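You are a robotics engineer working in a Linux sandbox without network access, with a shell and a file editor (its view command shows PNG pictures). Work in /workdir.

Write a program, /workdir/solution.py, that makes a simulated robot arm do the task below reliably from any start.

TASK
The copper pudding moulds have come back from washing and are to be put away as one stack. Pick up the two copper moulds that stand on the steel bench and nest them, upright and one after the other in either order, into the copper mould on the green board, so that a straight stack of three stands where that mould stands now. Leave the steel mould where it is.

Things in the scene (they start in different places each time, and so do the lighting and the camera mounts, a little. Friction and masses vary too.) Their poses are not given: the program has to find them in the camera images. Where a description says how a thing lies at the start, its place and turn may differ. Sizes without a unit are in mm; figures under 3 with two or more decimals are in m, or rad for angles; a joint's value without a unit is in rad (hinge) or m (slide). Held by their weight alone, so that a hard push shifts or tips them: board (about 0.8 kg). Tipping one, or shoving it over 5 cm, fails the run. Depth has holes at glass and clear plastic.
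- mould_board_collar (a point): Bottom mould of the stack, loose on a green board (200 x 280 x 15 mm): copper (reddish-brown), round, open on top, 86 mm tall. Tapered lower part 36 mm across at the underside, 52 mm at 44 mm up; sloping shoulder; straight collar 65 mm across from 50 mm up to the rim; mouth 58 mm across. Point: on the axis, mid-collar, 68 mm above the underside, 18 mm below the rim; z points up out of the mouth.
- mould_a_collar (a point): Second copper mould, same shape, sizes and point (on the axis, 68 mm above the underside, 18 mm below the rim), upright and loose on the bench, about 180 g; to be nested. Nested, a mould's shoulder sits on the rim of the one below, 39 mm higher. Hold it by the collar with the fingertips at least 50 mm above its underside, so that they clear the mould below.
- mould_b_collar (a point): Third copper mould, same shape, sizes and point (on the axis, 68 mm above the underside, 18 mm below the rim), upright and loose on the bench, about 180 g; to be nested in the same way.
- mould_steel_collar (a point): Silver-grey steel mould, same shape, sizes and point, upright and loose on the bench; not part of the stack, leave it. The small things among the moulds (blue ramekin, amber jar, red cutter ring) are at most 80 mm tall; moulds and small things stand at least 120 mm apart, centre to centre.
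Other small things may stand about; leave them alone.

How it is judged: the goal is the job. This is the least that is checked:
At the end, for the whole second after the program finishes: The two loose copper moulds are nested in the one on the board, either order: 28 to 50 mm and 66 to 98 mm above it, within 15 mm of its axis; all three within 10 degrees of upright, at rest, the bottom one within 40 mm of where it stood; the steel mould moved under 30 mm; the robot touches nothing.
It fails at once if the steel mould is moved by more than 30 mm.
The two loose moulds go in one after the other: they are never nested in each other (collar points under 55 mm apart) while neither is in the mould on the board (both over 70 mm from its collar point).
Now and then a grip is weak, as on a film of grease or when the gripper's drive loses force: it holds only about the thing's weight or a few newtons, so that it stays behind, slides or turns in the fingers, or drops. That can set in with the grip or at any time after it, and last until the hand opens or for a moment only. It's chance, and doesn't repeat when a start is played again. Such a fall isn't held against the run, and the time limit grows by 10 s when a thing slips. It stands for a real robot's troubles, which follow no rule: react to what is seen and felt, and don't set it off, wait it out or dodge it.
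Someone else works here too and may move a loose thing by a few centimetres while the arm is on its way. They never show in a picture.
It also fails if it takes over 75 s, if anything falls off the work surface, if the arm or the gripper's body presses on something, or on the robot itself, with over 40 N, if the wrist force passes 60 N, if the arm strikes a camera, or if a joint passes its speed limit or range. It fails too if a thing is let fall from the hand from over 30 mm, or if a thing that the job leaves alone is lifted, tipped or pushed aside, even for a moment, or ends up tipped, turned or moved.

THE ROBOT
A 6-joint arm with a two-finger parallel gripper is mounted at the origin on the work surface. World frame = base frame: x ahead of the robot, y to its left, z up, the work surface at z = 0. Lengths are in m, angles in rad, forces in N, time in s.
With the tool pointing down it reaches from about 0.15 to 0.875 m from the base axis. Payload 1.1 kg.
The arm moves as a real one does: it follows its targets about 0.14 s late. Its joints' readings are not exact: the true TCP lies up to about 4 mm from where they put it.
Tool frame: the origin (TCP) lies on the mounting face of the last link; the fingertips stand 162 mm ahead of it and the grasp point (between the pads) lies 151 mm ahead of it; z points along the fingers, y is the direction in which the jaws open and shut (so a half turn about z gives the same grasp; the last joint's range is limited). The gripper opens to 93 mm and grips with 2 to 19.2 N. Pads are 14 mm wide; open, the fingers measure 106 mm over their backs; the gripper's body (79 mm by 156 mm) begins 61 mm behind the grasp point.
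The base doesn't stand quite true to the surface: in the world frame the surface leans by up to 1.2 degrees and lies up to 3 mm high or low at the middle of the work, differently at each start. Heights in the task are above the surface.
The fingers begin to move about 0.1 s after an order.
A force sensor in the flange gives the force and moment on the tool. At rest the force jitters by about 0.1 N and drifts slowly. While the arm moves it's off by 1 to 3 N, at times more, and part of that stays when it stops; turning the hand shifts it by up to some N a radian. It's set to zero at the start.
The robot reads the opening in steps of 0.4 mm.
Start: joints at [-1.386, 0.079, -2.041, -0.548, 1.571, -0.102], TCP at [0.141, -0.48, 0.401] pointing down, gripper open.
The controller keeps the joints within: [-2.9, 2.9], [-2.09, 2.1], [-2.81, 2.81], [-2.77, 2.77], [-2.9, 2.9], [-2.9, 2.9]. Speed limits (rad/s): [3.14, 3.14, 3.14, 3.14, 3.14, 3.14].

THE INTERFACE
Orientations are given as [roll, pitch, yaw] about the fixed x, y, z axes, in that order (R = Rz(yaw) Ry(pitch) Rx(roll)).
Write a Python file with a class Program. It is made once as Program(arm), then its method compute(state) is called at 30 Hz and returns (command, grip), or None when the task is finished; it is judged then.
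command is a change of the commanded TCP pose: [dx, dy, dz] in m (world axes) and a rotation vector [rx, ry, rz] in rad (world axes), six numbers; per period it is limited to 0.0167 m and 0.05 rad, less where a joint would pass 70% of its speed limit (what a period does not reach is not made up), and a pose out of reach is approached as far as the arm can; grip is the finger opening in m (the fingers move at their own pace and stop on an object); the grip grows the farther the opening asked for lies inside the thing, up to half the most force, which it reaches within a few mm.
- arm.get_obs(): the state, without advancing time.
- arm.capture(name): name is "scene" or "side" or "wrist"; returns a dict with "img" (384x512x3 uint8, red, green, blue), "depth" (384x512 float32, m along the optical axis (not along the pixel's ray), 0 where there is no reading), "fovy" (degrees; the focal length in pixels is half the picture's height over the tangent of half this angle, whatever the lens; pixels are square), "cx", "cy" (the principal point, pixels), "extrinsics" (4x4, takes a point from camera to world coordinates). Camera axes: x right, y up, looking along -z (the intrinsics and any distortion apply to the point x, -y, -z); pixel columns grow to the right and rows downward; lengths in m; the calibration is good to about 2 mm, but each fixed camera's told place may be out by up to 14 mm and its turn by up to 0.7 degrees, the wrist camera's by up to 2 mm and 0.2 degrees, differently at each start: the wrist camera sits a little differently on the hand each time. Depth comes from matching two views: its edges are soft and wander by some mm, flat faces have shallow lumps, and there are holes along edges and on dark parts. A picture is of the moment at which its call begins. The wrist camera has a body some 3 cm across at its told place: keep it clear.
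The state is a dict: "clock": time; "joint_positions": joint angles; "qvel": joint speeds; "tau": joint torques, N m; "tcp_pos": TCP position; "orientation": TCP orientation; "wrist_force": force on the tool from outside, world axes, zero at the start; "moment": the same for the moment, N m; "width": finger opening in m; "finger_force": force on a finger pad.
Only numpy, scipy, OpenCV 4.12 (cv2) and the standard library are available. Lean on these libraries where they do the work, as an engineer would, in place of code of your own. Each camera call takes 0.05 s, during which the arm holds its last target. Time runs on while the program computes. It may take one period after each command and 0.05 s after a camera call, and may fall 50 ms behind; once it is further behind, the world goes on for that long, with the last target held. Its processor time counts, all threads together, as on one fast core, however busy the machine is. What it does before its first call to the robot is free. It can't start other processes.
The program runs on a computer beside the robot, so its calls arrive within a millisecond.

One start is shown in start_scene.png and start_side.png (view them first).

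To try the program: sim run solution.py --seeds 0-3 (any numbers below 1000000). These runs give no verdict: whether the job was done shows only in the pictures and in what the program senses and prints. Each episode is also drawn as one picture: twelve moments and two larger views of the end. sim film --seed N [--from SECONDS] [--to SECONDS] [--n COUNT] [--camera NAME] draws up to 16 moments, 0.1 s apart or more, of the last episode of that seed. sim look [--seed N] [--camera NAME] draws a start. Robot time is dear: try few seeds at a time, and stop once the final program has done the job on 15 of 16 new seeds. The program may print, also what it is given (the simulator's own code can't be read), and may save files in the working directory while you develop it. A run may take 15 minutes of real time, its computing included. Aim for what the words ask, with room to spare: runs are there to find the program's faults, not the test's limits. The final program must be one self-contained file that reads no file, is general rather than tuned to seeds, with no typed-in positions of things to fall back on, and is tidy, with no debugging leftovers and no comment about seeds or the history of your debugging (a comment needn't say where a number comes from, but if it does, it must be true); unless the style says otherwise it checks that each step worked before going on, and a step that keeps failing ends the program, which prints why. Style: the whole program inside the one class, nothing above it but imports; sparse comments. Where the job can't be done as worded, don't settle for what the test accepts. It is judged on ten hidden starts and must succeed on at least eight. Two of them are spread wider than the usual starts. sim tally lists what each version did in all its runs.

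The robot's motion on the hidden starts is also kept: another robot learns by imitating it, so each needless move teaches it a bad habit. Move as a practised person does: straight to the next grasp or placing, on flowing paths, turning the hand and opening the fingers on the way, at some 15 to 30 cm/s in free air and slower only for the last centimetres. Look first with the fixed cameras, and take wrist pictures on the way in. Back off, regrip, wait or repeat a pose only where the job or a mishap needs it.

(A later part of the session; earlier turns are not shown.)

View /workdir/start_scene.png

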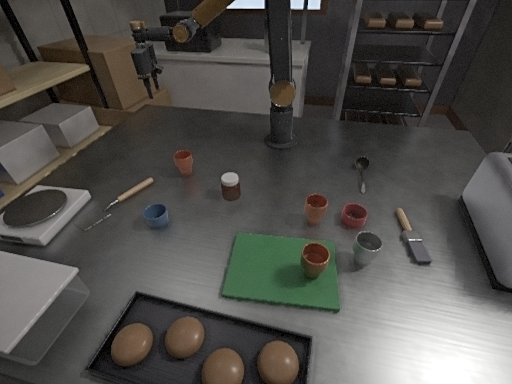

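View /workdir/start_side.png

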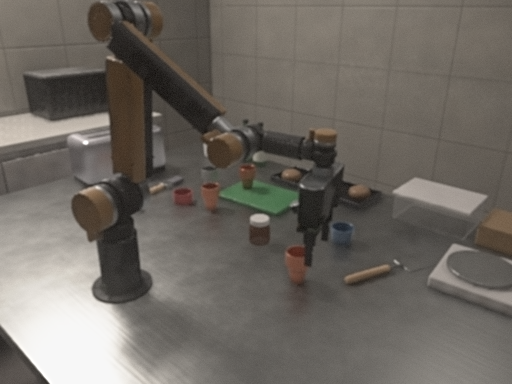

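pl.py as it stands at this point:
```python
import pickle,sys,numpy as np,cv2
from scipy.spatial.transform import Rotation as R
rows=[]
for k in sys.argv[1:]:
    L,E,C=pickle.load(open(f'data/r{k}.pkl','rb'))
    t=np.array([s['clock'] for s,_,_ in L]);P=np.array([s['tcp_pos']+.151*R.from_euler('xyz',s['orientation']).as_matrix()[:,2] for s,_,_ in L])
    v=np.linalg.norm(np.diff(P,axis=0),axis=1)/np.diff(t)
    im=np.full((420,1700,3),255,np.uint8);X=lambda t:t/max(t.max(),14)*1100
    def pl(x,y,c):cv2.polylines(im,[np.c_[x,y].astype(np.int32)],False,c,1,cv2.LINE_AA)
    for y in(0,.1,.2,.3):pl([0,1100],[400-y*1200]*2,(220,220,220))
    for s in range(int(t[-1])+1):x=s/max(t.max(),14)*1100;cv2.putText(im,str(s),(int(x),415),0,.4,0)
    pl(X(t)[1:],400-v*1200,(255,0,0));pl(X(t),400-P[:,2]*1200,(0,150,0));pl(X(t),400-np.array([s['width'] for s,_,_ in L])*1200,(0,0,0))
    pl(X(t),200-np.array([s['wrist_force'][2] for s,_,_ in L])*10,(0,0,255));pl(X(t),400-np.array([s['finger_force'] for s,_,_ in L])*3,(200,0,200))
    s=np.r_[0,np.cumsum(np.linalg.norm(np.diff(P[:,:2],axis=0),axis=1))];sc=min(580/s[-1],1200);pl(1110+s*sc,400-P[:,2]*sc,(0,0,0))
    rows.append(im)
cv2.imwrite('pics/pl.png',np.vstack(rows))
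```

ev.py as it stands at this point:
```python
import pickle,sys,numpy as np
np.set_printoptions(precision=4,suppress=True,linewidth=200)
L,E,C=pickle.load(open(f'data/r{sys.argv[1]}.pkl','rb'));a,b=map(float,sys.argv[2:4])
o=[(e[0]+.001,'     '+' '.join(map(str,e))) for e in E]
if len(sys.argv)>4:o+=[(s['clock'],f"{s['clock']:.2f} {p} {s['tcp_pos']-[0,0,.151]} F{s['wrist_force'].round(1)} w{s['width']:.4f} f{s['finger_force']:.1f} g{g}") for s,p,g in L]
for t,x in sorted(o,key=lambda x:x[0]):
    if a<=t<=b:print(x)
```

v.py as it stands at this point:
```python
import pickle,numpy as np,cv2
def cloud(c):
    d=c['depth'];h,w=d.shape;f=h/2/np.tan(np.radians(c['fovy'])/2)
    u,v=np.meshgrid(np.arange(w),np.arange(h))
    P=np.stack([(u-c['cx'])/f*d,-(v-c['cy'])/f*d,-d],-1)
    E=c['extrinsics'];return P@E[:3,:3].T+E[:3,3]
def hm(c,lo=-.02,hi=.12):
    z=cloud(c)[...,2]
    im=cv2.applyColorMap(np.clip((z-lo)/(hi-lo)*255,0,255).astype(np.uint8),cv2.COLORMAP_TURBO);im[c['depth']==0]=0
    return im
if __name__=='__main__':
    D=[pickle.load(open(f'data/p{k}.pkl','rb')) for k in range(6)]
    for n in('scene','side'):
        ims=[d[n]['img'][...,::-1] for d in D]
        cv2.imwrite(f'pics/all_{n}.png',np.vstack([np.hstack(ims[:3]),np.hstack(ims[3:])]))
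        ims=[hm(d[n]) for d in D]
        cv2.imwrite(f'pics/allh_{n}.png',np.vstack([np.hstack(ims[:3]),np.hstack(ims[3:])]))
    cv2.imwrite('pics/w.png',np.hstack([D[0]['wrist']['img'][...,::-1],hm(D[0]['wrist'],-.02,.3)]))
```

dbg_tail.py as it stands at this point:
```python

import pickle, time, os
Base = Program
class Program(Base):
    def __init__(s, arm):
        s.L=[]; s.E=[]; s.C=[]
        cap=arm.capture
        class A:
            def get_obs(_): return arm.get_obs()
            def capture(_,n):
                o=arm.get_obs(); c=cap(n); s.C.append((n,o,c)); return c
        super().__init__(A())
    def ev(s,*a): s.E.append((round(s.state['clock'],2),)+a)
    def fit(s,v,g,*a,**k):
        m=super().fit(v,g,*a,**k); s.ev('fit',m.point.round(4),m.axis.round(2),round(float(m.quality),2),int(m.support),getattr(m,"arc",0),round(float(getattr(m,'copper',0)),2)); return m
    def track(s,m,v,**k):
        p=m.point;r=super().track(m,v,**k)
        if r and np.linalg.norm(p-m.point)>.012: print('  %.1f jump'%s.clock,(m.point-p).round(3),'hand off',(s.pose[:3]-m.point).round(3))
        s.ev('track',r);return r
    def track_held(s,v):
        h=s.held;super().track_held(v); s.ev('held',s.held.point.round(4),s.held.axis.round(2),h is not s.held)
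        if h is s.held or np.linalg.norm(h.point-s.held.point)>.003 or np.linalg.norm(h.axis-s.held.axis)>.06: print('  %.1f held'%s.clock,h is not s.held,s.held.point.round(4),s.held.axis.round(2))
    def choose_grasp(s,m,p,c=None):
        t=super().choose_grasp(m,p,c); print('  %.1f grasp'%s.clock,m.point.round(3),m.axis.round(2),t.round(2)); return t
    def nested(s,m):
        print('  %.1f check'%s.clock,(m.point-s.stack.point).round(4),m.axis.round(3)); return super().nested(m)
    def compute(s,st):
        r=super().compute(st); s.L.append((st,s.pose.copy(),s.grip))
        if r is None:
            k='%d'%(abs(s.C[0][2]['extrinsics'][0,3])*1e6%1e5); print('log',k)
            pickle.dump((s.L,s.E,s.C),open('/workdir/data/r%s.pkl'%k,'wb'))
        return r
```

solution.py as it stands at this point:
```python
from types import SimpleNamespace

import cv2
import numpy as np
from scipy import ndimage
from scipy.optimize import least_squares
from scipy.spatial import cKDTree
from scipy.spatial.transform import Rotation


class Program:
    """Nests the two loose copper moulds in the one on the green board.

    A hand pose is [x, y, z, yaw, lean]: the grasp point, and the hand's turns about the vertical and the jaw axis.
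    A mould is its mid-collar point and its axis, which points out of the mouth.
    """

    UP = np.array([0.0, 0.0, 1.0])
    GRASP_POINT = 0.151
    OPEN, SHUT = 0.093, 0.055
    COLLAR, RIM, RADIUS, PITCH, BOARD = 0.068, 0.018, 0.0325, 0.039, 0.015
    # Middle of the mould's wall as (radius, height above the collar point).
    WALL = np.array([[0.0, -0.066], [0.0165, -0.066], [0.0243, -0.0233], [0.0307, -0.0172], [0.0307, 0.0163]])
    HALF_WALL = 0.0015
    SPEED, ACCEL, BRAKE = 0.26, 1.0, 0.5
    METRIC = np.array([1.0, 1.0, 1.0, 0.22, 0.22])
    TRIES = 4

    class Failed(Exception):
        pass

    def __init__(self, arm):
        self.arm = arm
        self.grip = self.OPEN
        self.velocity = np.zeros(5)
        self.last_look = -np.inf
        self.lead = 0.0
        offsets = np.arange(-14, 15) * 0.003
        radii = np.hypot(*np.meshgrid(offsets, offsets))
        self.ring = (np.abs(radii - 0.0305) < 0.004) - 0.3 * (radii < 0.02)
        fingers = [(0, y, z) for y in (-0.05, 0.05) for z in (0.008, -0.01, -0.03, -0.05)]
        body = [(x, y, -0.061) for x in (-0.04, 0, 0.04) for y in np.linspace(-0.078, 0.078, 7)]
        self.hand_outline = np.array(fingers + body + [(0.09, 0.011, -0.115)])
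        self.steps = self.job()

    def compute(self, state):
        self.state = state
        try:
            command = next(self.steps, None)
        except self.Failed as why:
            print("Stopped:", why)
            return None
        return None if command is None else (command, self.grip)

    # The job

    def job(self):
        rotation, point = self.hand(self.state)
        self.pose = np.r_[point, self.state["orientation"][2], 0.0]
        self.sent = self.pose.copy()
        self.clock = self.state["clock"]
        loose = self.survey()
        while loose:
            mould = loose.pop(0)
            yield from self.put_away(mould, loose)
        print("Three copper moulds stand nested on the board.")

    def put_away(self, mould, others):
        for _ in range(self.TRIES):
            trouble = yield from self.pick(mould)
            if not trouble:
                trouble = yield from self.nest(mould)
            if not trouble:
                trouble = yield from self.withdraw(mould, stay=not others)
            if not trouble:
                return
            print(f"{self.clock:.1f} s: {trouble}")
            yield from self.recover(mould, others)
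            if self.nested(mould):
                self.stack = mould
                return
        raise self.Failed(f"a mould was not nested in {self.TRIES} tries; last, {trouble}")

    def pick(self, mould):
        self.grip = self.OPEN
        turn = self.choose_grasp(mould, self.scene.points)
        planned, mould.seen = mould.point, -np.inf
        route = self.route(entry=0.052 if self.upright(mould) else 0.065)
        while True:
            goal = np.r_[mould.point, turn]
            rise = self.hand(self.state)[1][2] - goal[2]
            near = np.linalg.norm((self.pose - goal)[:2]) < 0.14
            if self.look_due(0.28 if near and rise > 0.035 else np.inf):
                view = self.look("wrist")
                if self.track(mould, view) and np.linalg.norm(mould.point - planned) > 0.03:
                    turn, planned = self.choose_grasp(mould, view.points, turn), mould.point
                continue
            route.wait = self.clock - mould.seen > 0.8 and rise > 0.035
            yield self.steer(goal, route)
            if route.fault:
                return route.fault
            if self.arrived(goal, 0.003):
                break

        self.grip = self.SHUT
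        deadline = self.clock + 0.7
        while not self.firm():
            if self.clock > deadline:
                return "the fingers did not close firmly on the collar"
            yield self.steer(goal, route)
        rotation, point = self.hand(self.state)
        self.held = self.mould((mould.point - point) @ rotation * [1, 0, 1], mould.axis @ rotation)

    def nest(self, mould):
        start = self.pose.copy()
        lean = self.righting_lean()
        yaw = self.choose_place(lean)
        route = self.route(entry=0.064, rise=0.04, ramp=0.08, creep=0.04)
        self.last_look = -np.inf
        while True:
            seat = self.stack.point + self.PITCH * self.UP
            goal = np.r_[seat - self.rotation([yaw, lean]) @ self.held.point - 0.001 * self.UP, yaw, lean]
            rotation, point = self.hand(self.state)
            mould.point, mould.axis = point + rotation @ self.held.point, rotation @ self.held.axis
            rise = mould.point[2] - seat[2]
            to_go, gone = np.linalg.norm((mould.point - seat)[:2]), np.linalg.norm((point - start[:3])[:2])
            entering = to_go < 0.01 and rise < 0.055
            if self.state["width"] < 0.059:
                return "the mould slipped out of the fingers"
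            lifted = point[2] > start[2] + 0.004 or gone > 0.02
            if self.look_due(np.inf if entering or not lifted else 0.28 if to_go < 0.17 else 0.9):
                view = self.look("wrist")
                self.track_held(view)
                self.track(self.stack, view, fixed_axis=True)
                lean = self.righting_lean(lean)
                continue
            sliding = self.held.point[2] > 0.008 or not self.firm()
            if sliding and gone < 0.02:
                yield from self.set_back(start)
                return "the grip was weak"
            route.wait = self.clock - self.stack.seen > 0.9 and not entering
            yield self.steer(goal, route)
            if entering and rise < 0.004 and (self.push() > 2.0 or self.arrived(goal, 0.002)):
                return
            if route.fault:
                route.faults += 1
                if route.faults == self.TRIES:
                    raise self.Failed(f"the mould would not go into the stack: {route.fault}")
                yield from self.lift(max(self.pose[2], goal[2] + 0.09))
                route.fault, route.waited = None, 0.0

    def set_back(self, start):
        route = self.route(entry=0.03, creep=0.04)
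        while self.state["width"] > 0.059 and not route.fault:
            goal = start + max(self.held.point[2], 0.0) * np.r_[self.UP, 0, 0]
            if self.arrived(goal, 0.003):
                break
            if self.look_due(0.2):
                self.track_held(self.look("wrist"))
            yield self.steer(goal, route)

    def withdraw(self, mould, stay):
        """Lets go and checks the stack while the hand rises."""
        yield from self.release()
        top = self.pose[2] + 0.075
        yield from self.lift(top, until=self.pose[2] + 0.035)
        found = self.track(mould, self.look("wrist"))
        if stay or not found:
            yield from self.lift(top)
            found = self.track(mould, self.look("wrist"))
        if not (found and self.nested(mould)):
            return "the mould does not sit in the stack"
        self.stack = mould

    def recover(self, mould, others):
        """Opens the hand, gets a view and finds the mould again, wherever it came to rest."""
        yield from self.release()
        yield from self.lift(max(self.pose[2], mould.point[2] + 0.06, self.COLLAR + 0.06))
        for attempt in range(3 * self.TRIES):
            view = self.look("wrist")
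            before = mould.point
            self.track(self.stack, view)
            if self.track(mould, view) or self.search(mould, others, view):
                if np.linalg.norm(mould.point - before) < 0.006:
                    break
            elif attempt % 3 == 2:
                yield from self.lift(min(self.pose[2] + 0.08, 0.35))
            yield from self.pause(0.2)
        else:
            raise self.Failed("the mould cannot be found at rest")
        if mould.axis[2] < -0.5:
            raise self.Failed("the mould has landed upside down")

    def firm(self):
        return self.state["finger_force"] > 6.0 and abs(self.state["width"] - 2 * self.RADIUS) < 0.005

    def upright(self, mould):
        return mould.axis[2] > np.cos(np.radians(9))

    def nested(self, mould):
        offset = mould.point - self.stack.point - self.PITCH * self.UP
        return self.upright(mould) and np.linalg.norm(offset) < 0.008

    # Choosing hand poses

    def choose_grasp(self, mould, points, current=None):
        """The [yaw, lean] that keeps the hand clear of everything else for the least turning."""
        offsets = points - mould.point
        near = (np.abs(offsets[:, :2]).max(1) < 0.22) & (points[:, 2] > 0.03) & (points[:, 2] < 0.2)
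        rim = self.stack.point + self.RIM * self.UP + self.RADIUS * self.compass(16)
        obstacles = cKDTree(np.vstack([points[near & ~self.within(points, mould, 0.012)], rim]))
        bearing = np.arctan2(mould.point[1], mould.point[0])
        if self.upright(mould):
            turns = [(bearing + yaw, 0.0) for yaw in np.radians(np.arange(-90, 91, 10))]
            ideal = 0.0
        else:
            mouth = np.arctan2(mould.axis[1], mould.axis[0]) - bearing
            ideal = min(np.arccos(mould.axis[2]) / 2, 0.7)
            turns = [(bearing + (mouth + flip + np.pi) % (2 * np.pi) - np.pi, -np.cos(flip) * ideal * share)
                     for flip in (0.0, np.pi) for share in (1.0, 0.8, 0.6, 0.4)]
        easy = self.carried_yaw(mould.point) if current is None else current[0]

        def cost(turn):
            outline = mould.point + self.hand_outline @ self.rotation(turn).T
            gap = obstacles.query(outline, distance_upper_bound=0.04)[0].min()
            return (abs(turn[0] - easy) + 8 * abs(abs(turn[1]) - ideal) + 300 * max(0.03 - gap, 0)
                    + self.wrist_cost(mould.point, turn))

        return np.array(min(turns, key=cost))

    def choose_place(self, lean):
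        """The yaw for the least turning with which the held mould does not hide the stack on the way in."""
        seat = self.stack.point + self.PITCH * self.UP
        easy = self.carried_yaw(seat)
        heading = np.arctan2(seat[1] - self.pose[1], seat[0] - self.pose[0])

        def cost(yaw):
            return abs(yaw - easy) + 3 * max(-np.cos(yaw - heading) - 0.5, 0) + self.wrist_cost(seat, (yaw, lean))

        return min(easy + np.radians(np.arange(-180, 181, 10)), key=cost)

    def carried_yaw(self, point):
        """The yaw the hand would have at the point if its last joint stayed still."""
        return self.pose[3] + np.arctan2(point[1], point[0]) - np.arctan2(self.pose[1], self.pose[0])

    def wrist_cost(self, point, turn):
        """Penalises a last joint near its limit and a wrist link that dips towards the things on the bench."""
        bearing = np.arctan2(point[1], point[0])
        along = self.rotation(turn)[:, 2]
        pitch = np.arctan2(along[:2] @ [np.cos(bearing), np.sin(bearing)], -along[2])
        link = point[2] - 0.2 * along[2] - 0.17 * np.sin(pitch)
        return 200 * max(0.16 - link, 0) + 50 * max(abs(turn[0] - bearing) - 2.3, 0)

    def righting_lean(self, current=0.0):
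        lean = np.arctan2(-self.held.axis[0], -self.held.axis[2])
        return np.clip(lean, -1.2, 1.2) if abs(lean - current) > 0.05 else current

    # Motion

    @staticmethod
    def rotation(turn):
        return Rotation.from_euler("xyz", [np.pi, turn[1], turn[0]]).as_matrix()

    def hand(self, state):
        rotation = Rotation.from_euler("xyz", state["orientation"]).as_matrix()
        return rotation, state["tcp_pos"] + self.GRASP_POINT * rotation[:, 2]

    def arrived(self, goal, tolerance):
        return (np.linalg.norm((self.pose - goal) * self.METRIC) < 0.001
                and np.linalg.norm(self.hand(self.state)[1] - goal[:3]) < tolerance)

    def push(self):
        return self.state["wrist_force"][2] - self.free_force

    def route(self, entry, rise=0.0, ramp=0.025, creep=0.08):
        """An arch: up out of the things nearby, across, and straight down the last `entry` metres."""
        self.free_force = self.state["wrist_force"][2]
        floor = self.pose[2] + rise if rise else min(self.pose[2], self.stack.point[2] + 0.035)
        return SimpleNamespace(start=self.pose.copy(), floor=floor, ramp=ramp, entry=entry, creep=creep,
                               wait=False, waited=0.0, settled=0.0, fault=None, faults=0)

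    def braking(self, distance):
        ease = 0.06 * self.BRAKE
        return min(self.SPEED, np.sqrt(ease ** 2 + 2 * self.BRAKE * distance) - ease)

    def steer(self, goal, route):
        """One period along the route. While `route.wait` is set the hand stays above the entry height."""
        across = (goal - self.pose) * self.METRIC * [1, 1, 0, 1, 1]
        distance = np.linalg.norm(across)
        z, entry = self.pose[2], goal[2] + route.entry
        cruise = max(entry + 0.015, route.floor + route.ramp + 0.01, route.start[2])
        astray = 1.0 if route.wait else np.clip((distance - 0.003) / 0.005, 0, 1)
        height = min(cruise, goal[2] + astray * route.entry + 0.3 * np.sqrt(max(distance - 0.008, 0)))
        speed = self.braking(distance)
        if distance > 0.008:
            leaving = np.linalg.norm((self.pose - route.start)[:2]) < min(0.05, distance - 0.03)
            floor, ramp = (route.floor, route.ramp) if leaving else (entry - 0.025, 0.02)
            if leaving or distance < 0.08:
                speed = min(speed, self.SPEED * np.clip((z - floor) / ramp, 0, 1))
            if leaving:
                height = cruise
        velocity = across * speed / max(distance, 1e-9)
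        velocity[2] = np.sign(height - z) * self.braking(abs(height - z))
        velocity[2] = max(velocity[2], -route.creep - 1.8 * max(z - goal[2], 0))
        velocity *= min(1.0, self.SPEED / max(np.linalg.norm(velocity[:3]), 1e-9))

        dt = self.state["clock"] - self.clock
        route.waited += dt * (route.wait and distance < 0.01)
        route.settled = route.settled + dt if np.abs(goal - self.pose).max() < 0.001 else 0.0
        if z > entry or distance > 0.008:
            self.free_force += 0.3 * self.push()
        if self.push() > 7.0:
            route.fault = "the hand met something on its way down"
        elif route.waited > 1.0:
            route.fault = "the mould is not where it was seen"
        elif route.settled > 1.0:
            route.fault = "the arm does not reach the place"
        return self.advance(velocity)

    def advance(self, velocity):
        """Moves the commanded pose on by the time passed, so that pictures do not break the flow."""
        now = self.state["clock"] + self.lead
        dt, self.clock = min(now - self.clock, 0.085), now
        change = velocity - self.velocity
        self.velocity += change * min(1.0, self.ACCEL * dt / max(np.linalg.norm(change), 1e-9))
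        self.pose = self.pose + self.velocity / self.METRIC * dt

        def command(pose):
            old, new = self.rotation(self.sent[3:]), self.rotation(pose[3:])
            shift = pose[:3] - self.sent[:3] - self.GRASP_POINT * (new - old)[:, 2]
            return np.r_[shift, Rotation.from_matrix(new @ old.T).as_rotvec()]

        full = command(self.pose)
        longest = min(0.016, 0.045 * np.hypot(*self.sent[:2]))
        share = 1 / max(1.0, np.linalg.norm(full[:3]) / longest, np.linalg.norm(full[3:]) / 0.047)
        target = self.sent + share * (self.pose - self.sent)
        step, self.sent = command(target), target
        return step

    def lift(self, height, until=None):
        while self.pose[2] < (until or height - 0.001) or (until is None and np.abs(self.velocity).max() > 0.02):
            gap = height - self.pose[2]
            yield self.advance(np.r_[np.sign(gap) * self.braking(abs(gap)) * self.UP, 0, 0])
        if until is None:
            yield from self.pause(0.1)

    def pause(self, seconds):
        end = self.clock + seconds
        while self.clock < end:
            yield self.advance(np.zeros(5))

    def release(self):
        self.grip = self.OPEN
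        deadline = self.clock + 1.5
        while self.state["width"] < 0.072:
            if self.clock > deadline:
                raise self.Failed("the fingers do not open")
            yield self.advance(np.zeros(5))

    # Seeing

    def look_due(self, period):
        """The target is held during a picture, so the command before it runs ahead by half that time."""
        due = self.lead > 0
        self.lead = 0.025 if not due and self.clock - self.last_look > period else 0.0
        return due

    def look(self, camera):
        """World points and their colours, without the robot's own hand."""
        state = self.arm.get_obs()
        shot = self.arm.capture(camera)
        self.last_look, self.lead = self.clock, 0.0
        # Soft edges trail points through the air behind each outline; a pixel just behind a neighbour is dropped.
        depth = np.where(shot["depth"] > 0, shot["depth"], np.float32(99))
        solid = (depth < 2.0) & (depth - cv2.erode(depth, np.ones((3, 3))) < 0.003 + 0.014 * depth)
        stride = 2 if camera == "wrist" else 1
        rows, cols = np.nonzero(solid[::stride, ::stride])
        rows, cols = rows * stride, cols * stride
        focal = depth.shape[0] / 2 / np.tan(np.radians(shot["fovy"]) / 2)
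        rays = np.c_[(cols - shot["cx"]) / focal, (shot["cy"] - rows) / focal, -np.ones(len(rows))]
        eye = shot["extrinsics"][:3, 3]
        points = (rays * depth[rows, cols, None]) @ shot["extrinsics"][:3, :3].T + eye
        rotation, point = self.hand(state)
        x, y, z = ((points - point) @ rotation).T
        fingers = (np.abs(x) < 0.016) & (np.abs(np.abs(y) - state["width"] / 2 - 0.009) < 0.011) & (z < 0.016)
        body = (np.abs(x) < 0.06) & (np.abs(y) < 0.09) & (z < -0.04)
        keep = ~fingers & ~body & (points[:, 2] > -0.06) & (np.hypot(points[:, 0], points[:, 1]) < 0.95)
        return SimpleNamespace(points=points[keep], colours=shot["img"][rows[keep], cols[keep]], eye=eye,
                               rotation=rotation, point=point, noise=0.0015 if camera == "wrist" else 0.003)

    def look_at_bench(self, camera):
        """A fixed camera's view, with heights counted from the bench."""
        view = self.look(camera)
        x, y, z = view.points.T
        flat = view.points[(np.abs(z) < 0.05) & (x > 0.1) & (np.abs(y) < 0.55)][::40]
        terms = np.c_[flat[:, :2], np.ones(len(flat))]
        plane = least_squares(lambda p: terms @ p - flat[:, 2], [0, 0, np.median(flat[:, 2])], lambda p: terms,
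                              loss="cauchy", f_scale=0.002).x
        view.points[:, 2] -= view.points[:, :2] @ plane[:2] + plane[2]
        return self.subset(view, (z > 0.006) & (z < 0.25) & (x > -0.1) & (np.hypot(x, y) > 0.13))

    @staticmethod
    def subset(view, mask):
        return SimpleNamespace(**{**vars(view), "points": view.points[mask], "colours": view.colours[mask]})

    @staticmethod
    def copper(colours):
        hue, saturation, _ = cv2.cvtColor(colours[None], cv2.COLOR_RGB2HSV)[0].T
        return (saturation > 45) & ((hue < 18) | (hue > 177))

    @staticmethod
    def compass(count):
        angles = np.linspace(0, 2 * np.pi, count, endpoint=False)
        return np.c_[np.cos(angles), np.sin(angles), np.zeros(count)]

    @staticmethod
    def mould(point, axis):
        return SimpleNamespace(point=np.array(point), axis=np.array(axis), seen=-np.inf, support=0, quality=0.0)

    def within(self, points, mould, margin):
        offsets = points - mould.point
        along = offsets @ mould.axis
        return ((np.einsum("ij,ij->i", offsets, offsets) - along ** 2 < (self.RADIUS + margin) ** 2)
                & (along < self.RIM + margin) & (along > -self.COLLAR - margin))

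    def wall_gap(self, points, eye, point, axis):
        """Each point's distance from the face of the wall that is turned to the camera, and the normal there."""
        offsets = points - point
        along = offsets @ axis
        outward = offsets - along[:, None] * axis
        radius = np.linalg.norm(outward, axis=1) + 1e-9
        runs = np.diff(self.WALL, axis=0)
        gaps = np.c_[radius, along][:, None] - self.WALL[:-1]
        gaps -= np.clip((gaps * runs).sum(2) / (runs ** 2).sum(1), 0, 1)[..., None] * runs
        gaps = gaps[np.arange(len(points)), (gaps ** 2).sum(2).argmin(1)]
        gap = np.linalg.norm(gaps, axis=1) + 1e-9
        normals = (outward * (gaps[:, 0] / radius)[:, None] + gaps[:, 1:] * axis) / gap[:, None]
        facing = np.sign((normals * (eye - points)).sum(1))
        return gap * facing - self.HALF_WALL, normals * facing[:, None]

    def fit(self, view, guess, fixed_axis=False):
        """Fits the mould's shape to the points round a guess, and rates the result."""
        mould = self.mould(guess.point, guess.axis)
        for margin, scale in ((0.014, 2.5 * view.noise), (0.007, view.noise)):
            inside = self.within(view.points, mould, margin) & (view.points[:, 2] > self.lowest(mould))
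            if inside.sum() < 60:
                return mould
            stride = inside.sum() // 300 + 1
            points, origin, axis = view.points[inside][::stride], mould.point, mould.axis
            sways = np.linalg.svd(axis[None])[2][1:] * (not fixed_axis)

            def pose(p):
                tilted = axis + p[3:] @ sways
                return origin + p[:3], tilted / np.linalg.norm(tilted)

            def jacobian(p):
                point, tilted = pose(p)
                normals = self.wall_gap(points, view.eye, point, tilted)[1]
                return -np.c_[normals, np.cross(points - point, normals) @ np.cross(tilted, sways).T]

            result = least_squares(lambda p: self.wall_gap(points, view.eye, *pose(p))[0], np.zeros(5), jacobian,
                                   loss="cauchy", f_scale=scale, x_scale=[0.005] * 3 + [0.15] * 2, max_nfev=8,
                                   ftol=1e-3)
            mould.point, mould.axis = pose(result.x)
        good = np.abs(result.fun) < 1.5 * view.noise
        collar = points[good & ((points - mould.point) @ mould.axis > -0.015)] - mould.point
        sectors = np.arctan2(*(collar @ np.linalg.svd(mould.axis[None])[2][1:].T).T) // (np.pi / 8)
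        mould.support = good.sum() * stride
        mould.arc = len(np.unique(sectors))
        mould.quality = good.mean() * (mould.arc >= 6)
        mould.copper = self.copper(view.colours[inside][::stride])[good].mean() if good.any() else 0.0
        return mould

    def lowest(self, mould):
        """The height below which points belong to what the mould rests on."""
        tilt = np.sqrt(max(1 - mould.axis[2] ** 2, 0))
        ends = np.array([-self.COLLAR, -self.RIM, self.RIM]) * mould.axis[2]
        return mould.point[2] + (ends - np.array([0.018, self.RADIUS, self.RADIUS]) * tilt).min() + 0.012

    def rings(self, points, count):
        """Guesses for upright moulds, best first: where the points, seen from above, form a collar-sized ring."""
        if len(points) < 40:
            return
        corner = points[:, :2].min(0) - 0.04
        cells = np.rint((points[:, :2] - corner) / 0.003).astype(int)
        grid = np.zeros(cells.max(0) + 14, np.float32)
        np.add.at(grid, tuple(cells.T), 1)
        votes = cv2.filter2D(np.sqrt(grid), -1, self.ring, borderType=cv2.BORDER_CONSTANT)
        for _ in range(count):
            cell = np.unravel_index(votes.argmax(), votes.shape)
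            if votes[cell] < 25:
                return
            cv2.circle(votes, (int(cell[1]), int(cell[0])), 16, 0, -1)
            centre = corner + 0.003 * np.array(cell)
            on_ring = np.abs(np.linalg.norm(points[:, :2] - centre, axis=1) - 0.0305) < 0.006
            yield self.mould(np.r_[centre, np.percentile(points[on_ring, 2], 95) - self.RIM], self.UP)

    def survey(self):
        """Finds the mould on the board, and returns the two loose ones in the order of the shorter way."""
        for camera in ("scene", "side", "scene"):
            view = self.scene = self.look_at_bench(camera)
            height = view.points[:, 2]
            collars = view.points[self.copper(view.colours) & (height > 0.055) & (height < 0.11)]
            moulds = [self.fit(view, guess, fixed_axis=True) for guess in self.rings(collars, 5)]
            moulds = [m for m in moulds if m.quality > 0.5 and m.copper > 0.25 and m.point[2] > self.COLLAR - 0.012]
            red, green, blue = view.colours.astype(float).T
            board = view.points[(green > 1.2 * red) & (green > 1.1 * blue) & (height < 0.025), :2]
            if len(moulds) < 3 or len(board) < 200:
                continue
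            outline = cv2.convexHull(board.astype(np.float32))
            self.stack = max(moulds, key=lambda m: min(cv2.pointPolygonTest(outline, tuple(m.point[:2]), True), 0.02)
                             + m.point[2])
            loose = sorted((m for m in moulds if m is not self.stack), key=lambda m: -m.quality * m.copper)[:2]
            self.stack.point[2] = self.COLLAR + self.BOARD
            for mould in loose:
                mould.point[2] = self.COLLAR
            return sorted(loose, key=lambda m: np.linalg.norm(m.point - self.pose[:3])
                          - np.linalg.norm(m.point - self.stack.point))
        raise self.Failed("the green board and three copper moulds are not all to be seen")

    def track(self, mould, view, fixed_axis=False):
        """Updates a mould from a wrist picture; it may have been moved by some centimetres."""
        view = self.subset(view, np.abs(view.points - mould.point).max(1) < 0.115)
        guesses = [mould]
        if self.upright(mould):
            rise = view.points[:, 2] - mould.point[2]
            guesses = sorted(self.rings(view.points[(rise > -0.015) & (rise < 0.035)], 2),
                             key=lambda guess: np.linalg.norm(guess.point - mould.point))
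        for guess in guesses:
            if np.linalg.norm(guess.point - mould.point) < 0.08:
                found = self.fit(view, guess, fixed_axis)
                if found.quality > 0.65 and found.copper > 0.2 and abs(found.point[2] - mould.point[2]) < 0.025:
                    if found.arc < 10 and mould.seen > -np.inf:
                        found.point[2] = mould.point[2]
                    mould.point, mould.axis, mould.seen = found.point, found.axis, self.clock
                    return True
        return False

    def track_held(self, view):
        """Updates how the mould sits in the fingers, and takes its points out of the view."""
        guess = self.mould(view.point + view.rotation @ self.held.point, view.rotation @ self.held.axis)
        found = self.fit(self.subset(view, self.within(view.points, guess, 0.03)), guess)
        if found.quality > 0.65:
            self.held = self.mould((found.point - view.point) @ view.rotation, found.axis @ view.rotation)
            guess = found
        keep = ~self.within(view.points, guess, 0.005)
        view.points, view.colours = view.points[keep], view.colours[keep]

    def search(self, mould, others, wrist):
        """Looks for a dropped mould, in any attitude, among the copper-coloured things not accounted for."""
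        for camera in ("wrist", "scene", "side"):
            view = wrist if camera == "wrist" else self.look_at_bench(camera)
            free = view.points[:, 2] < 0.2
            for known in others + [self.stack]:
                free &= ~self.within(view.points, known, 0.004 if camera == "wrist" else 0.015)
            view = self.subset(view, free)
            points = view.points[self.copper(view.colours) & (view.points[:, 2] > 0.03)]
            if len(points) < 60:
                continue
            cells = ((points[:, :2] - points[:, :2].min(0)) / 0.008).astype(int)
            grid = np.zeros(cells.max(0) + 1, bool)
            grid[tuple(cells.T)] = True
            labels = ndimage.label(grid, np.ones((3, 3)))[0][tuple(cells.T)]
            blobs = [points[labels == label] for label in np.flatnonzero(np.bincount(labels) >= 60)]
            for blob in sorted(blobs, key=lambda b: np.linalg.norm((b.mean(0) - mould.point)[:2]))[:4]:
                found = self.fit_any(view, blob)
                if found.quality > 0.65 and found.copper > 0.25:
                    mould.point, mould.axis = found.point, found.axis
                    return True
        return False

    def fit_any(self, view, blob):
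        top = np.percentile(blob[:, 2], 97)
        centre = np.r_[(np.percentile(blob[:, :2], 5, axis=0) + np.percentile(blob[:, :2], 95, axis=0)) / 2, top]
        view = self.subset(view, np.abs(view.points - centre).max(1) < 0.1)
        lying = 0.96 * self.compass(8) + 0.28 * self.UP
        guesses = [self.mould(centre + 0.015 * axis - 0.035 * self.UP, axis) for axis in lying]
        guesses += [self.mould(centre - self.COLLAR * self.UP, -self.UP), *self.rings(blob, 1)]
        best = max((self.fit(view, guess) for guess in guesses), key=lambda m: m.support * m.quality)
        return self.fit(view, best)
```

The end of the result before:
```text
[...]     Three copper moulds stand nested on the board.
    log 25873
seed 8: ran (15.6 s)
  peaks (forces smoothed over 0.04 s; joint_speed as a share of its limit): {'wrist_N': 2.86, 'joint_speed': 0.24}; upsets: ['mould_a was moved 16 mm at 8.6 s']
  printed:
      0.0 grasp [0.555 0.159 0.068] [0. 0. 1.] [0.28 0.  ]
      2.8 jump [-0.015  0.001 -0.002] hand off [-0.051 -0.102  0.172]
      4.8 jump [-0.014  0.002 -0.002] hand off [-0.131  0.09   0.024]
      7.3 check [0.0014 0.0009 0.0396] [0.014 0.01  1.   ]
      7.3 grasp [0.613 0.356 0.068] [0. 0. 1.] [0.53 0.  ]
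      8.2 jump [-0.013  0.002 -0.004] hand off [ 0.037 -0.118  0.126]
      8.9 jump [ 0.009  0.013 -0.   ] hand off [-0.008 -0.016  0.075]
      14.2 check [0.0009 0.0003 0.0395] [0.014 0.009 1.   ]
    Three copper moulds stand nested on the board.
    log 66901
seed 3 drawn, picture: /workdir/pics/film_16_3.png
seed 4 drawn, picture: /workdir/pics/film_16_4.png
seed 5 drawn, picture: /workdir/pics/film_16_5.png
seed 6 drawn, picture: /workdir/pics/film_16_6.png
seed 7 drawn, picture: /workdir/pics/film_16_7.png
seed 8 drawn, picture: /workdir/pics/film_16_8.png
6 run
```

```bash
cd /workdir; python3 pl.py 35690 74798 66901; python3 ev.py 35690 5 10 | grep -v track;  python3 ev.py 71600 9 15| grep -v track
```

View /workdir/pics/pl.png

```text
     5.73 fit [0.5078 0.4237 0.0777] [-0.01  0.01  1.  ] 0.99 2930 16 1.0
     5.73 held [0.0001 0.     0.0009] [-0.01 -0.01 -1.  ] True
     6.72 fit [0.5265 0.2709 0.1997] [-0.01  0.    1.  ] 0.98 2880 16 1.0
     6.72 held [0.0001 0.     0.0009] [-0.01 -0.01 -1.  ] True
     7.47 fit [0.5475 0.0887 0.1999] [-0.02  0.01  1.  ] 0.99 2920 16 0.96
     7.47 held [-0.      0.0001  0.0008] [-0.02 -0.01 -1.  ] True
     7.47 fit [ 0.5646 -0.0729  0.0814] [0. 0. 1.] 0.99 1052 16 0.81
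     7.82 fit [0.5559 0.0047 0.1991] [-0.02  0.01  1.  ] 0.99 2900 16 0.99
     7.82 held [-0.0001  0.0001  0.0008] [-0.02 -0.01 -1.  ] True
     7.82 fit [ 0.5645 -0.0728  0.0809] [0. 0. 1.] 0.97 792 16 0.91
     8.17 fit [ 0.5627 -0.0568  0.1983] [-0.01  0.01  1.  ] 0.99 2910 16 0.97
     8.17 held [0.     0.0001 0.0009] [-0.01 -0.01 -1.  ] True
     8.17 fit [ 0.5643 -0.0726  0.081 ] [0. 0. 1.] 0.94 332 11 0.92
     9.55 fit [ 0.5643 -0.0728  0.1204] [-0.02  0.02  1.  ] 0.91 2490 15 0.94
     9.28 fit [0.487  0.3177 0.0724] [0.02 0.   1.  ] 0.99 1650 16 1.0
     10.2 fit [0.485  0.316  0.0825] [0.02 0.01 1.  ] 0.99 2900 16 1.0
     10.2 held [0.     0.0005 0.0009] [ 0.02  0.   -1.  ] True
     11.18 fit [0.5659 0.1884 0.2379] [0.02 0.   1.  ] 0.99 2890 16 1.0
     11.18 held [0.0001 0.0004 0.0008] [ 0.01  0.   -1.  ] True
     11.18 fit [ 0.7157 -0.0569  0.0902] [0. 0. 1.] 0.8 448 7 0.58
     11.18 fit [ 0.6927 -0.004   0.0939] [0. 0. 1.] 0.0 132 4 0.65
     11.7 fit [0.6327 0.0798 0.2389] [ 0.02 -0.01  1.  ] 0.98 2860 16 0.98
     11.7 held [0.     0.0005 0.0008] [ 0.02  0.01 -1.  ] True
     11.7 fit [ 0.7156 -0.0562  0.1217] [0. 0. 1.] 0.87 1215 16 0.94
     12.05 fit [0.6776 0.007  0.2386] [ 0.02 -0.01  1.  ] 0.98 2850 15 0.99
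     12.05 held [0.0001 0.0006 0.0009] [ 0.02  0.01 -1.  ] True
     12.05 fit [ 0.7153 -0.0562  0.1217] [0. 0. 1.] 0.95 711 15 1.0
     12.4 fit [ 0.7078 -0.0439  0.2385] [ 0.02 -0.01  1.  ] 0.99 2890 16 0.99
     12.4 held [-0.      0.0006  0.0008] [ 0.02  0.01 -1.  ] True
     12.4 fit [ 0.7151 -0.0564  0.1215] [0. 0. 1.] 0.95 370 12 0.99
     13.92 fit [ 0.7162 -0.0564  0.1612] [ 0.02 -0.    1.  ] 0.93 2590 16 0.99
     14.43 fit [ 0.7158 -0.0568  0.1609] [ 0.02 -0.    1.  ] 0.93 1104 16 0.99
```

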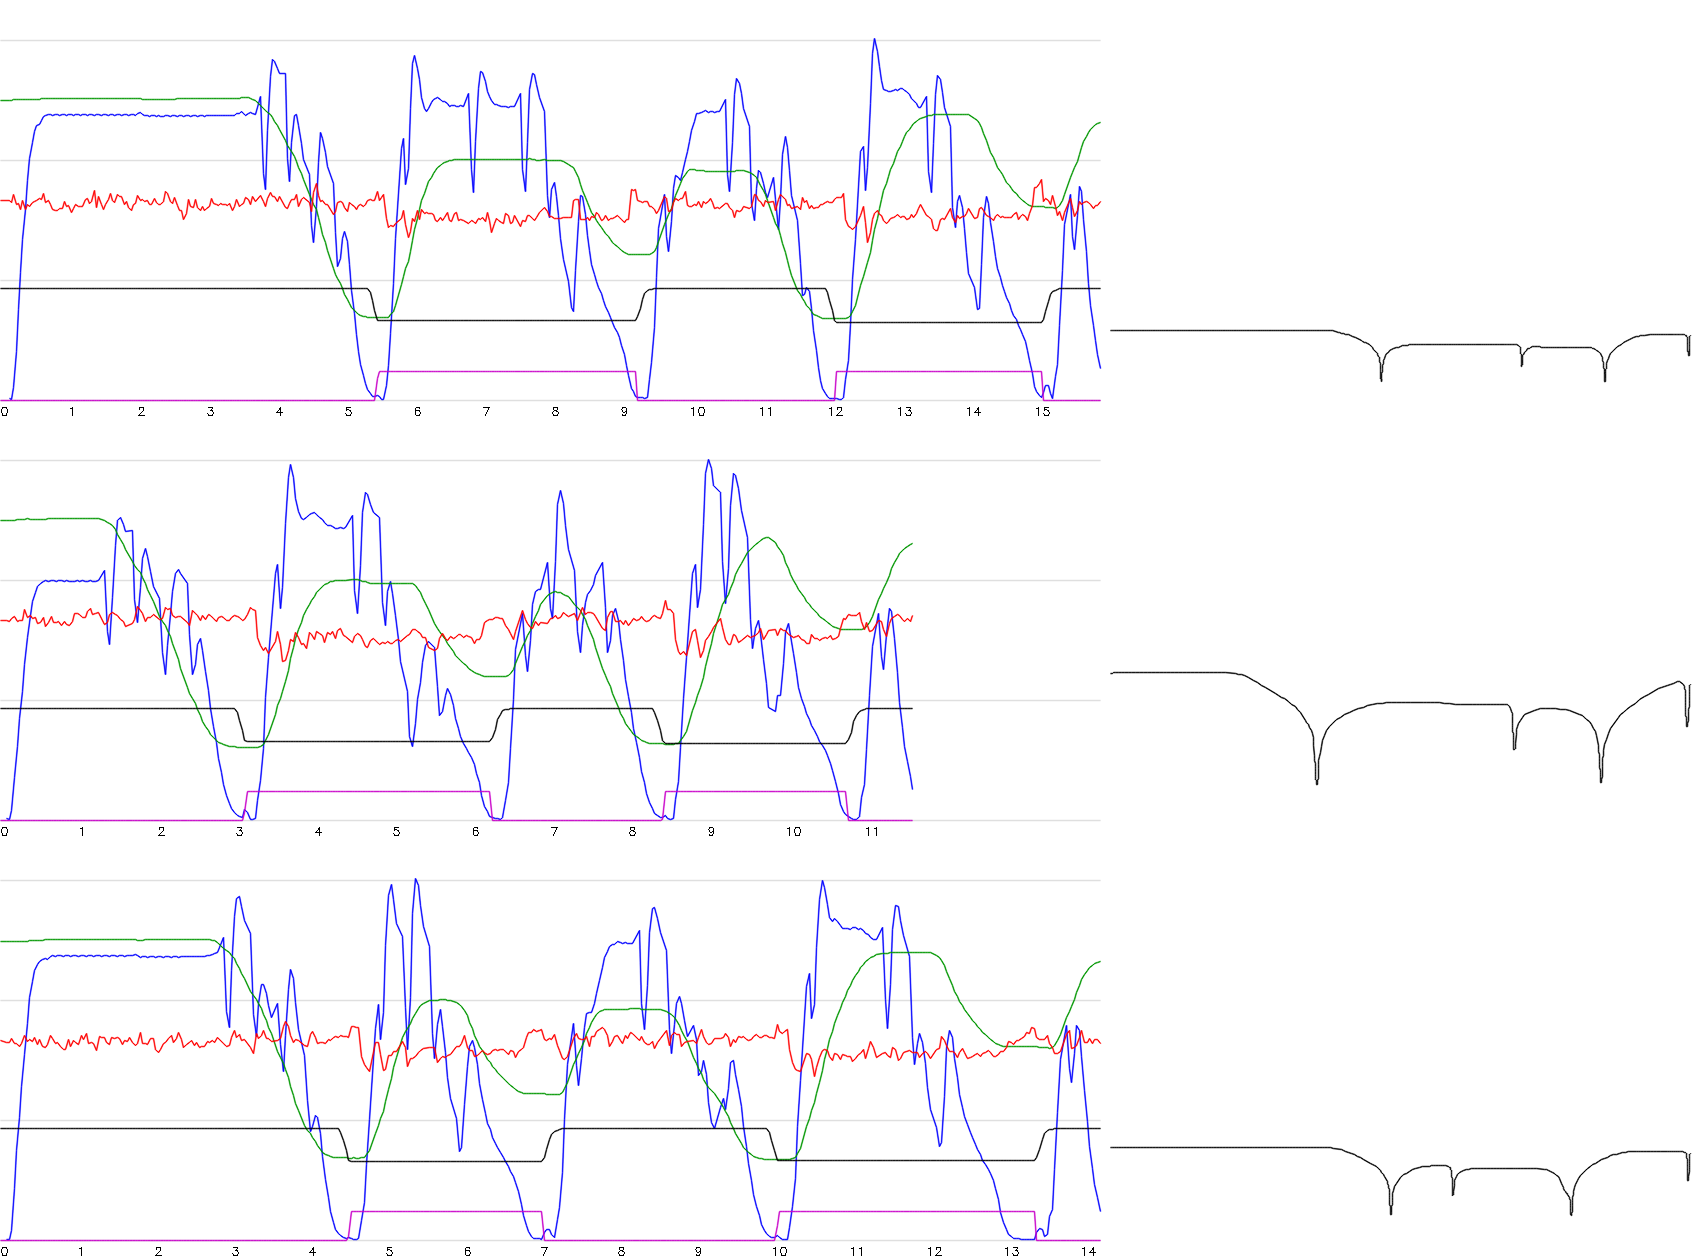

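```bash
cd /workdir; python3 - <<'E'
s=open('solution.py').read()
def rep(a,b):
    global s
    assert s.count(a)==1,(s.count(a),a)
    s=s.replace(a,b)
def between(a,b,new):
    global s
    i=s.index(a);j=s.index(b,i);s=s[:i]+new+s[j:]
between("        loose = self.survey()\n","    def pick(",'''        self.survey()
        while self.waiting:
            yield from self.put_away(self.waiting.pop(0))
        print("Three copper moulds stand nested on the board.")

    def put_away(self, mould):
        for _ in range(self.TRIES):
            trouble = (yield from self.pick(mould)) or (yield from self.nest(mould))
            trouble = trouble or (yield from self.withdraw(mould))
            if trouble:
                print(f"{self.clock:.1f} s: {trouble}")
                yield from self.recover(mould)
            if self.nested(mould):
                self.stack = mould
                return
        raise self.Failed(f"a mould was not nested in {self.TRIES} tries; in the last, {trouble}")

''')
rep("turn = self.choose_grasp(mould, self.scene.points)","turn = self.choose_grasp(mould)")
rep('''                if self.track(mould, view) and np.linalg.norm(mould.point - planned) > 0.03:
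                    turn, planned = self.choose_grasp(mould, view.points, turn), mould.point
''','''                if self.upright(mould):
                    replan = self.track(mould, view) and np.linalg.norm(mould.point - planned) > 0.025
                else:
                    replan = self.track(mould, view) or self.search(mould, view)
                if replan:
                    turn, planned = self.choose_grasp(mould, view, turn), mould.point
''')
rep("deadline = self.clock + 0.7","deadline = self.clock + 0.5")
between("    def withdraw(","    def firm(",'''    def withdraw(self, mould):
        """Lets go and checks the stack while the hand rises."""
        yield from self.release()
        top = self.pose[2] + 0.075
        yield from self.lift(top, until=self.pose[2] + 0.035)
        found = self.waiting and self.track(mould, self.look("wrist")) and self.nested(mould)
        if not found:
            yield from self.lift(top)
            if not (self.track(mould, self.look("wrist")) and self.nested(mould)):
                return "the mould does not sit in the stack"

    def recover(self, mould):
        """Opens the hand and finds the mould again, wherever it comes to rest."""
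        yield from self.release()
        seat = self.stack.point + self.PITCH * self.UP
        by_stack = np.linalg.norm((self.pose[:3] - seat)[:2]) < 0.1
        yield from self.lift(max(self.pose[2], (seat[2] if by_stack else self.COLLAR) + 0.07))
        deadline = self.clock + 12.0
        while self.clock < deadline:
            view, before = self.look("wrist"), mould.point
            seated = self.mould(seat, self.UP)
            if self.track(seated, view) and self.nested(seated):
                mould.point, mould.axis = seated.point, seated.axis
                return
            if (self.track(mould, view) or self.search(mould, view)
                    or any(self.search(mould, self.look_at_bench(camera)) for camera in ("scene", "side"))):
                if np.linalg.norm(mould.point - before) < 0.004:
                    if mould.axis[2] < -0.5:
                        raise self.Failed("the mould has landed upside down")
                    return
            else:
                yield from self.lift(max(self.pose[2], 0.3))
            yield from self.pause(0.2)
        raise self.Failed("the mould cannot be found at rest")

''')
between("    def choose_grasp(","        bearing =",'''    def choose_grasp(self, mould, view=None, current=None):
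        """The [yaw, lean] that keeps the hand clear of everything else for the least turning."""
        rims = [m.point + self.RIM * self.UP + self.RADIUS * self.compass(16) for m in self.waiting + [self.stack]]
        points = np.vstack([self.clutter, *rims] + ([view.points] if view else []))
        points = points[(np.abs(points - mould.point).max(1) < 0.22) & (points[:, 2] > 0.03) & (points[:, 2] < 0.2)]
        obstacles = cKDTree(points[~self.within(points, mould, 0.012)])
''')
rep("gap = obstacles.query(outline, distance_upper_bound=0.04)[0].min()","gap = obstacles.query(outline, k=[4], distance_upper_bound=0.04)[0].min()")
rep("max(0.16 - link, 0)","max(0.18 - link, 0)")
rep("floor = self.pose[2] + rise if rise","floor = max(self.pose[2], self.COLLAR) + rise if rise")
rep('''        velocity = across * speed / max(distance, 1e-9)
''','''        # A way that passes close to the base bends round it.
        radius = np.linalg.norm(self.pose[:2])
        inward = min(across[:2] @ self.pose[:2], 0) * self.pose[:2] / radius ** 2
        if radius < np.linalg.norm(goal[:2]):
            across[:2] -= inward * np.clip((0.32 - radius) / 0.06, 0, 1)
        velocity = across * speed / max(np.linalg.norm(across), 1e-9)
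''')
rep('''        """Finds the mould on the board, and returns the two loose ones in the order of the shorter way."""''','''        """Finds the mould on the board and the two loose ones, which it orders for the shorter way."""''')
rep("view = self.scene = self.look_at_bench(camera)","view = self.look_at_bench(camera)")
between("            self.stack.point[2] = self.COLLAR + self.BOARD","        raise self.Failed(\"the green",'''            self.clutter = view.points[height > 0.03]
            for mould in loose + [self.stack]:
                self.clutter = self.clutter[~self.within(self.clutter, mould, 0.015)]
                mould.point[2] = self.COLLAR + self.BOARD * (mould is self.stack)
                mould.arc = 0
            self.waiting = sorted(loose, key=lambda m: np.linalg.norm(m.point - self.pose[:3])
                                  - np.linalg.norm(m.point - self.stack.point))
            return
''')
between("        for guess in guesses:\n            if np.linalg.norm(guess.point - mould.point) < 0.08","    def track_held(",'''        others = [m.point for m in self.waiting + [self.stack] if m is not mould]
        for guess in guesses:
            reach = min([0.08] + [np.linalg.norm(guess.point - other) for other in others])
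            if np.linalg.norm(guess.point - mould.point) > reach:
                continue
            found = self.fit(view, guess, fixed_axis)
            if found.quality > 0.65 and found.copper > 0.2 and abs(found.point[2] - mould.point[2]) < 0.025:
                # A short stretch of collar tells little of the height.
                if found.arc < min(mould.arc, 10):
                    found.point[2] = mould.point[2]
                mould.point, mould.axis, mould.seen = found.point, found.axis, self.clock
                mould.arc = max(mould.arc, found.arc)
                return True
        return False

''')
rep("seen=-np.inf, support=0, quality=0.0)","seen=-np.inf,\n                               support=0, quality=0.0, arc=0, copper=0.0)")
between("    def search(","    def fit_any(",'''    def search(self, mould, view):
        """Looks for a dropped mould, in any attitude, among the copper-coloured things not accounted for."""
        free = (view.points[:, 2] > 0.012) & (view.points[:, 2] < 0.2)
        for known in self.waiting + [self.stack]:
            free[free] = ~self.within(view.points[free], known, view.slack)
        view = self.subset(view, free)
        points = view.points[self.copper(view.colours) & (view.points[:, 2] > 0.035)] if free.any() else []
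        if len(points) < 60:
            return False
        cells = ((points[:, :2] - points[:, :2].min(0)) / 0.008).astype(int)
        grid = np.zeros(cells.max(0) + 1, bool)
        grid[tuple(cells.T)] = True
        labels = ndimage.label(grid, np.ones((3, 3)))[0][tuple(cells.T)]
        blobs = [points[labels == label] for label in np.flatnonzero(np.bincount(labels) >= 60)]
        blobs = [blob for blob in blobs if blob[:, 2].max() > 0.052]
        for blob in sorted(blobs, key=lambda b: np.linalg.norm((b.mean(0) - mould.point)[:2]))[:3]:
            found = self.fit_any(view, blob)
            if found.quality > 0.7 and found.copper > 0.2:
                mould.point, mould.axis, mould.arc = found.point, found.axis, 0
                return True
        return False

''')
rep('''        return SimpleNamespace(points=points[keep], colours=shot["img"][rows[keep], cols[keep]], eye=eye,
                               rotation=rotation, point=point, noise=0.0015 if camera == "wrist" else 0.003)''','''        noise, slack = (0.0015, 0.005) if camera == "wrist" else (0.003, 0.025)
        return SimpleNamespace(points=points[keep], colours=shot["img"][rows[keep], cols[keep]], eye=eye,
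                               rotation=rotation, point=point, noise=noise, slack=slack)''')
open('solution.py','w').write(s)
E
sed -i 's/def choose_grasp(s,m,p,c=None)/def choose_grasp(s,m,p=None,c=None)/' dbg_tail.py
cat > t2.py <<'E'
import pickle,numpy as np,time,glob
from solution import Program
np.set_printoptions(precision=3,suppress=True,linewidth=200)
class Arm:
    def get_obs(s):return s.st
    def capture(s,n):return s.d[n]
for k in range(6):
    a=Arm();a.d=pickle.load(open(f'data/p{k}.pkl','rb'));a.st=a.d['st']
    p=Program(a);p.state=a.st;p.clock=0;p.pose=np.r_[.14,-.48,.25,-1.28,0]
    p.survey()
    while p.waiting:
        m=p.waiting.pop(0);print(k,m.point,p.choose_grasp(m),round(p.carried_yaw(m.point),2))
        d=np.linalg.norm((p.clutter-m.point)[:,:2],axis=1);i=np.argsort(d)[:3];print('    ',(p.clutter[i]-m.point).ravel())
E
python3 t2.py
cat > inj_tail.py <<'E'

Dbg = Program
class Program(Dbg):
    t0=None
    def search(s,m,v):
        r=super().search(m,v);print('  %.1f search'%s.clock,v.noise,r,m.point.round(3),m.axis.round(2));return r
    def compute(s,st):
        r=super().compute(st)
        if r is None:return r
        if s.t0 is None and st['finger_force']>5:s.t0=st['clock']
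        if s.t0 and DELAY<st['clock']-s.t0<DELAY+.2:return r[0],.069
        return r
E
(cat solution.py dbg_tail.py inj_tail.py; echo DELAY=1.1) > inj.py; sim run inj.py --seeds 0-1
```

```text
0 [ 0.498 -0.305  0.068] [-0.549  0.   ] -0.54
     [-0.083  0.07   0.008 -0.081  0.073 -0.003 -0.086  0.068 -0.003]
0 [0.575 0.359 0.068] [0.558 0.   ] 0.56
     [-0.168 -0.051 -0.026 -0.17  -0.048 -0.027 -0.171 -0.044 -0.032]
1 [ 0.348 -0.242  0.068] [-0.608  0.   ] -0.6
     [-0.036  0.116 -0.032 -0.039  0.115 -0.03  -0.035  0.12  -0.026]
1 [ 0.599 -0.346  0.068] [-0.524  0.   ] -0.52
     [0.223 0.013 0.027 0.225 0.013 0.028 0.226 0.001 0.029]
2 [0.518 0.408 0.068] [0.668 0.   ] 0.67
     [-0.088  0.019 -0.037  0.07  -0.058 -0.034  0.079 -0.045 -0.038]
2 [0.511 0.22  0.068] [0.407 0.   ] 0.41
     [ 0.081  0.091 -0.035  0.083  0.089 -0.037  0.087  0.087 -0.037]
3 [ 0.507 -0.372  0.068] [-0.633  0.   ] -0.63
     [-0.052  0.052  0.01  -0.053  0.052 -0.003 -0.051  0.054  0.003]
3 [0.446 0.093 0.068] [0.205 0.   ] 0.21
     [ 0.034 -0.176 -0.005  0.041 -0.176  0.006  0.043 -0.176 -0.   ]
4 [ 0.468 -0.356  0.068] [-0.65  0.  ] -0.64
     [-0.029 -0.037  0.004  0.143  0.002 -0.037  0.145  0.    -0.036]
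4 [ 0.549 -0.183  0.068] [-0.321  0.   ] -0.31
     [ 0.089 -0.136 -0.035  0.091 -0.135 -0.036  0.093 -0.136 -0.035]
5 [0.451 0.086 0.068] [0.189 0.   ] 0.2
     [ 0.112 -0.063 -0.034  0.112 -0.063 -0.038 -0.065 -0.163 -0.035]
5 [0.484 0.406 0.068] [0.699 0.   ] 0.71
     [-0.034 -0.08   0.    -0.035 -0.081  0.004 -0.034 -0.082  0.008]
seed 0: ran (16.97 s)
  peaks (forces smoothed over 0.04 s; joint_speed as a share of its limit): {'wrist_N': 16.34, 'joint_speed': 0.41}
  printed:
      0.0 grasp [ 0.498 -0.305  0.068] [0. 0. 1.] [-0.55  0.  ]
      4.3 held True [-0.0005  0.0005  0.0044] [ 0.01  0.   -1.  ]
    4.5 s: the mould slipped out of the fingers
      4.9 search 0.0015 True [ 0.465 -0.055  0.037] [-0.71  0.65  0.28]
      5.1 check [-0.1305 -0.1856 -0.0466] [-0.709  0.649  0.276]
      5.1 grasp [ 0.465 -0.055  0.036] [-0.71  0.65  0.28] [-0.74  0.65]
      5.5 grasp [ 0.465 -0.055  0.037] [-0.71  0.65  0.27] [-0.74  0.65]
      5.8 grasp [ 0.466 -0.055  0.037] [-0.71  0.65  0.28] [-0.74  0.64]
      6.2 grasp [ 0.466 -0.054  0.037] [-0.71  0.64  0.27] [-0.73  0.65]
      6.5 grasp [ 0.466 -0.054  0.037] [-0.71  0.65  0.28] [-0.74  0.65]
      8.8 held False [0.0005 0.0003 0.0007] [-0.94  0.01  0.33]
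      9.1 held False [0.0005 0.0003 0.0007] [-0.94  0.01  0.33]
      11.0 held True [-0.0027  0.0003 -0.0036] [-0.95  0.01  0.31]
      12.8 held False [-0.0024  0.0003 -0.0037] [-0.96  0.03  0.29]
      13.2 held False [-0.0024  0.0003 -0.0037] [-0.96  0.03  0.29]
      14.7 held False [-0.0024  0.0003 -0.0037] [-0.96  0.03  0.29]
      15.0 held False [-0.0024  0.0003 -0.0037] [-0.96  0.03  0.29]
    Stopped: the mould would not go into the stack: the hand met something on its way down
    log 58801
seed 1: ran (23.27 s)
  peaks (forces smoothed over 0.04 s; joint_speed as a share of its limit): {'wrist_N': 8.53, 'joint_speed': 0.46}
  printed:
      0.0 grasp [ 0.507 -0.372  0.068] [0. 0. 1.] [-0.63  0.  ]
      4.2 held True [-0.0008 -0.0012  0.0049] [ 0.02 -0.01 -1.  ]
    4.4 s: the mould slipped out of the fingers
      4.8 search 0.0015 True [ 0.581 -0.078  0.034] [0.4  0.88 0.25]
      5.0 check [-0.0365 -0.326  -0.0499] [0.399 0.881 0.254]
      5.0 grasp [ 0.581 -0.078  0.033] [0.4  0.88 0.25] [ 1.15 -0.53]
      5.3 grasp [ 0.58  -0.078  0.033] [0.4  0.88 0.26] [ 1.15 -0.52]
      5.7 grasp [ 0.58  -0.078  0.033] [0.4  0.88 0.25] [ 1.15 -0.53]
      6.0 grasp [ 0.58  -0.079  0.033] [0.41 0.88 0.25] [ 1.13 -0.53]
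      6.4 grasp [ 0.58  -0.08   0.033] [0.4  0.88 0.25] [ 1.15 -0.53]
      6.7 grasp [ 0.58  -0.079  0.033] [0.4  0.88 0.25] [ 1.14 -0.53]
      11.9 held True [-0.0016 -0.0014  0.0025] [ 0.99  0.01 -0.16]
      13.9 held True [-0.0015 -0.0014  0.0025] [ 0.97  0.02 -0.23]
      15.3 check [ 0.0021 -0.0009  0.0417] [-0.024  0.147  0.989]
      15.3 check [ 0.0021 -0.0009  0.0417] [-0.024  0.147  0.989]
      15.3 grasp [0.446 0.093 0.068] [0. 0. 1.] [1.78 0.  ]
      21.8 jump [ 0.001  0.014 -0.001] hand off [ 0.001 -0.013  0.074]
      21.8 check [0.0008 0.0116 0.0392] [0.016 0.114 0.993]
    21.8 s: the mould does not sit in the stack
      21.9 check [-0.0007  0.0043  0.0397] [0.003 0.064 0.998]
      21.9 check [-0.0007  0.0043  0.0397] [0.003 0.064 0.998]
    Three copper moulds stand nested on the board.
    log 56512
seed 0 drawn, picture: /workdir/pics/film_18_0.png
seed 1 drawn, picture: /workdir/pics/film_18_1.png
2 run
```

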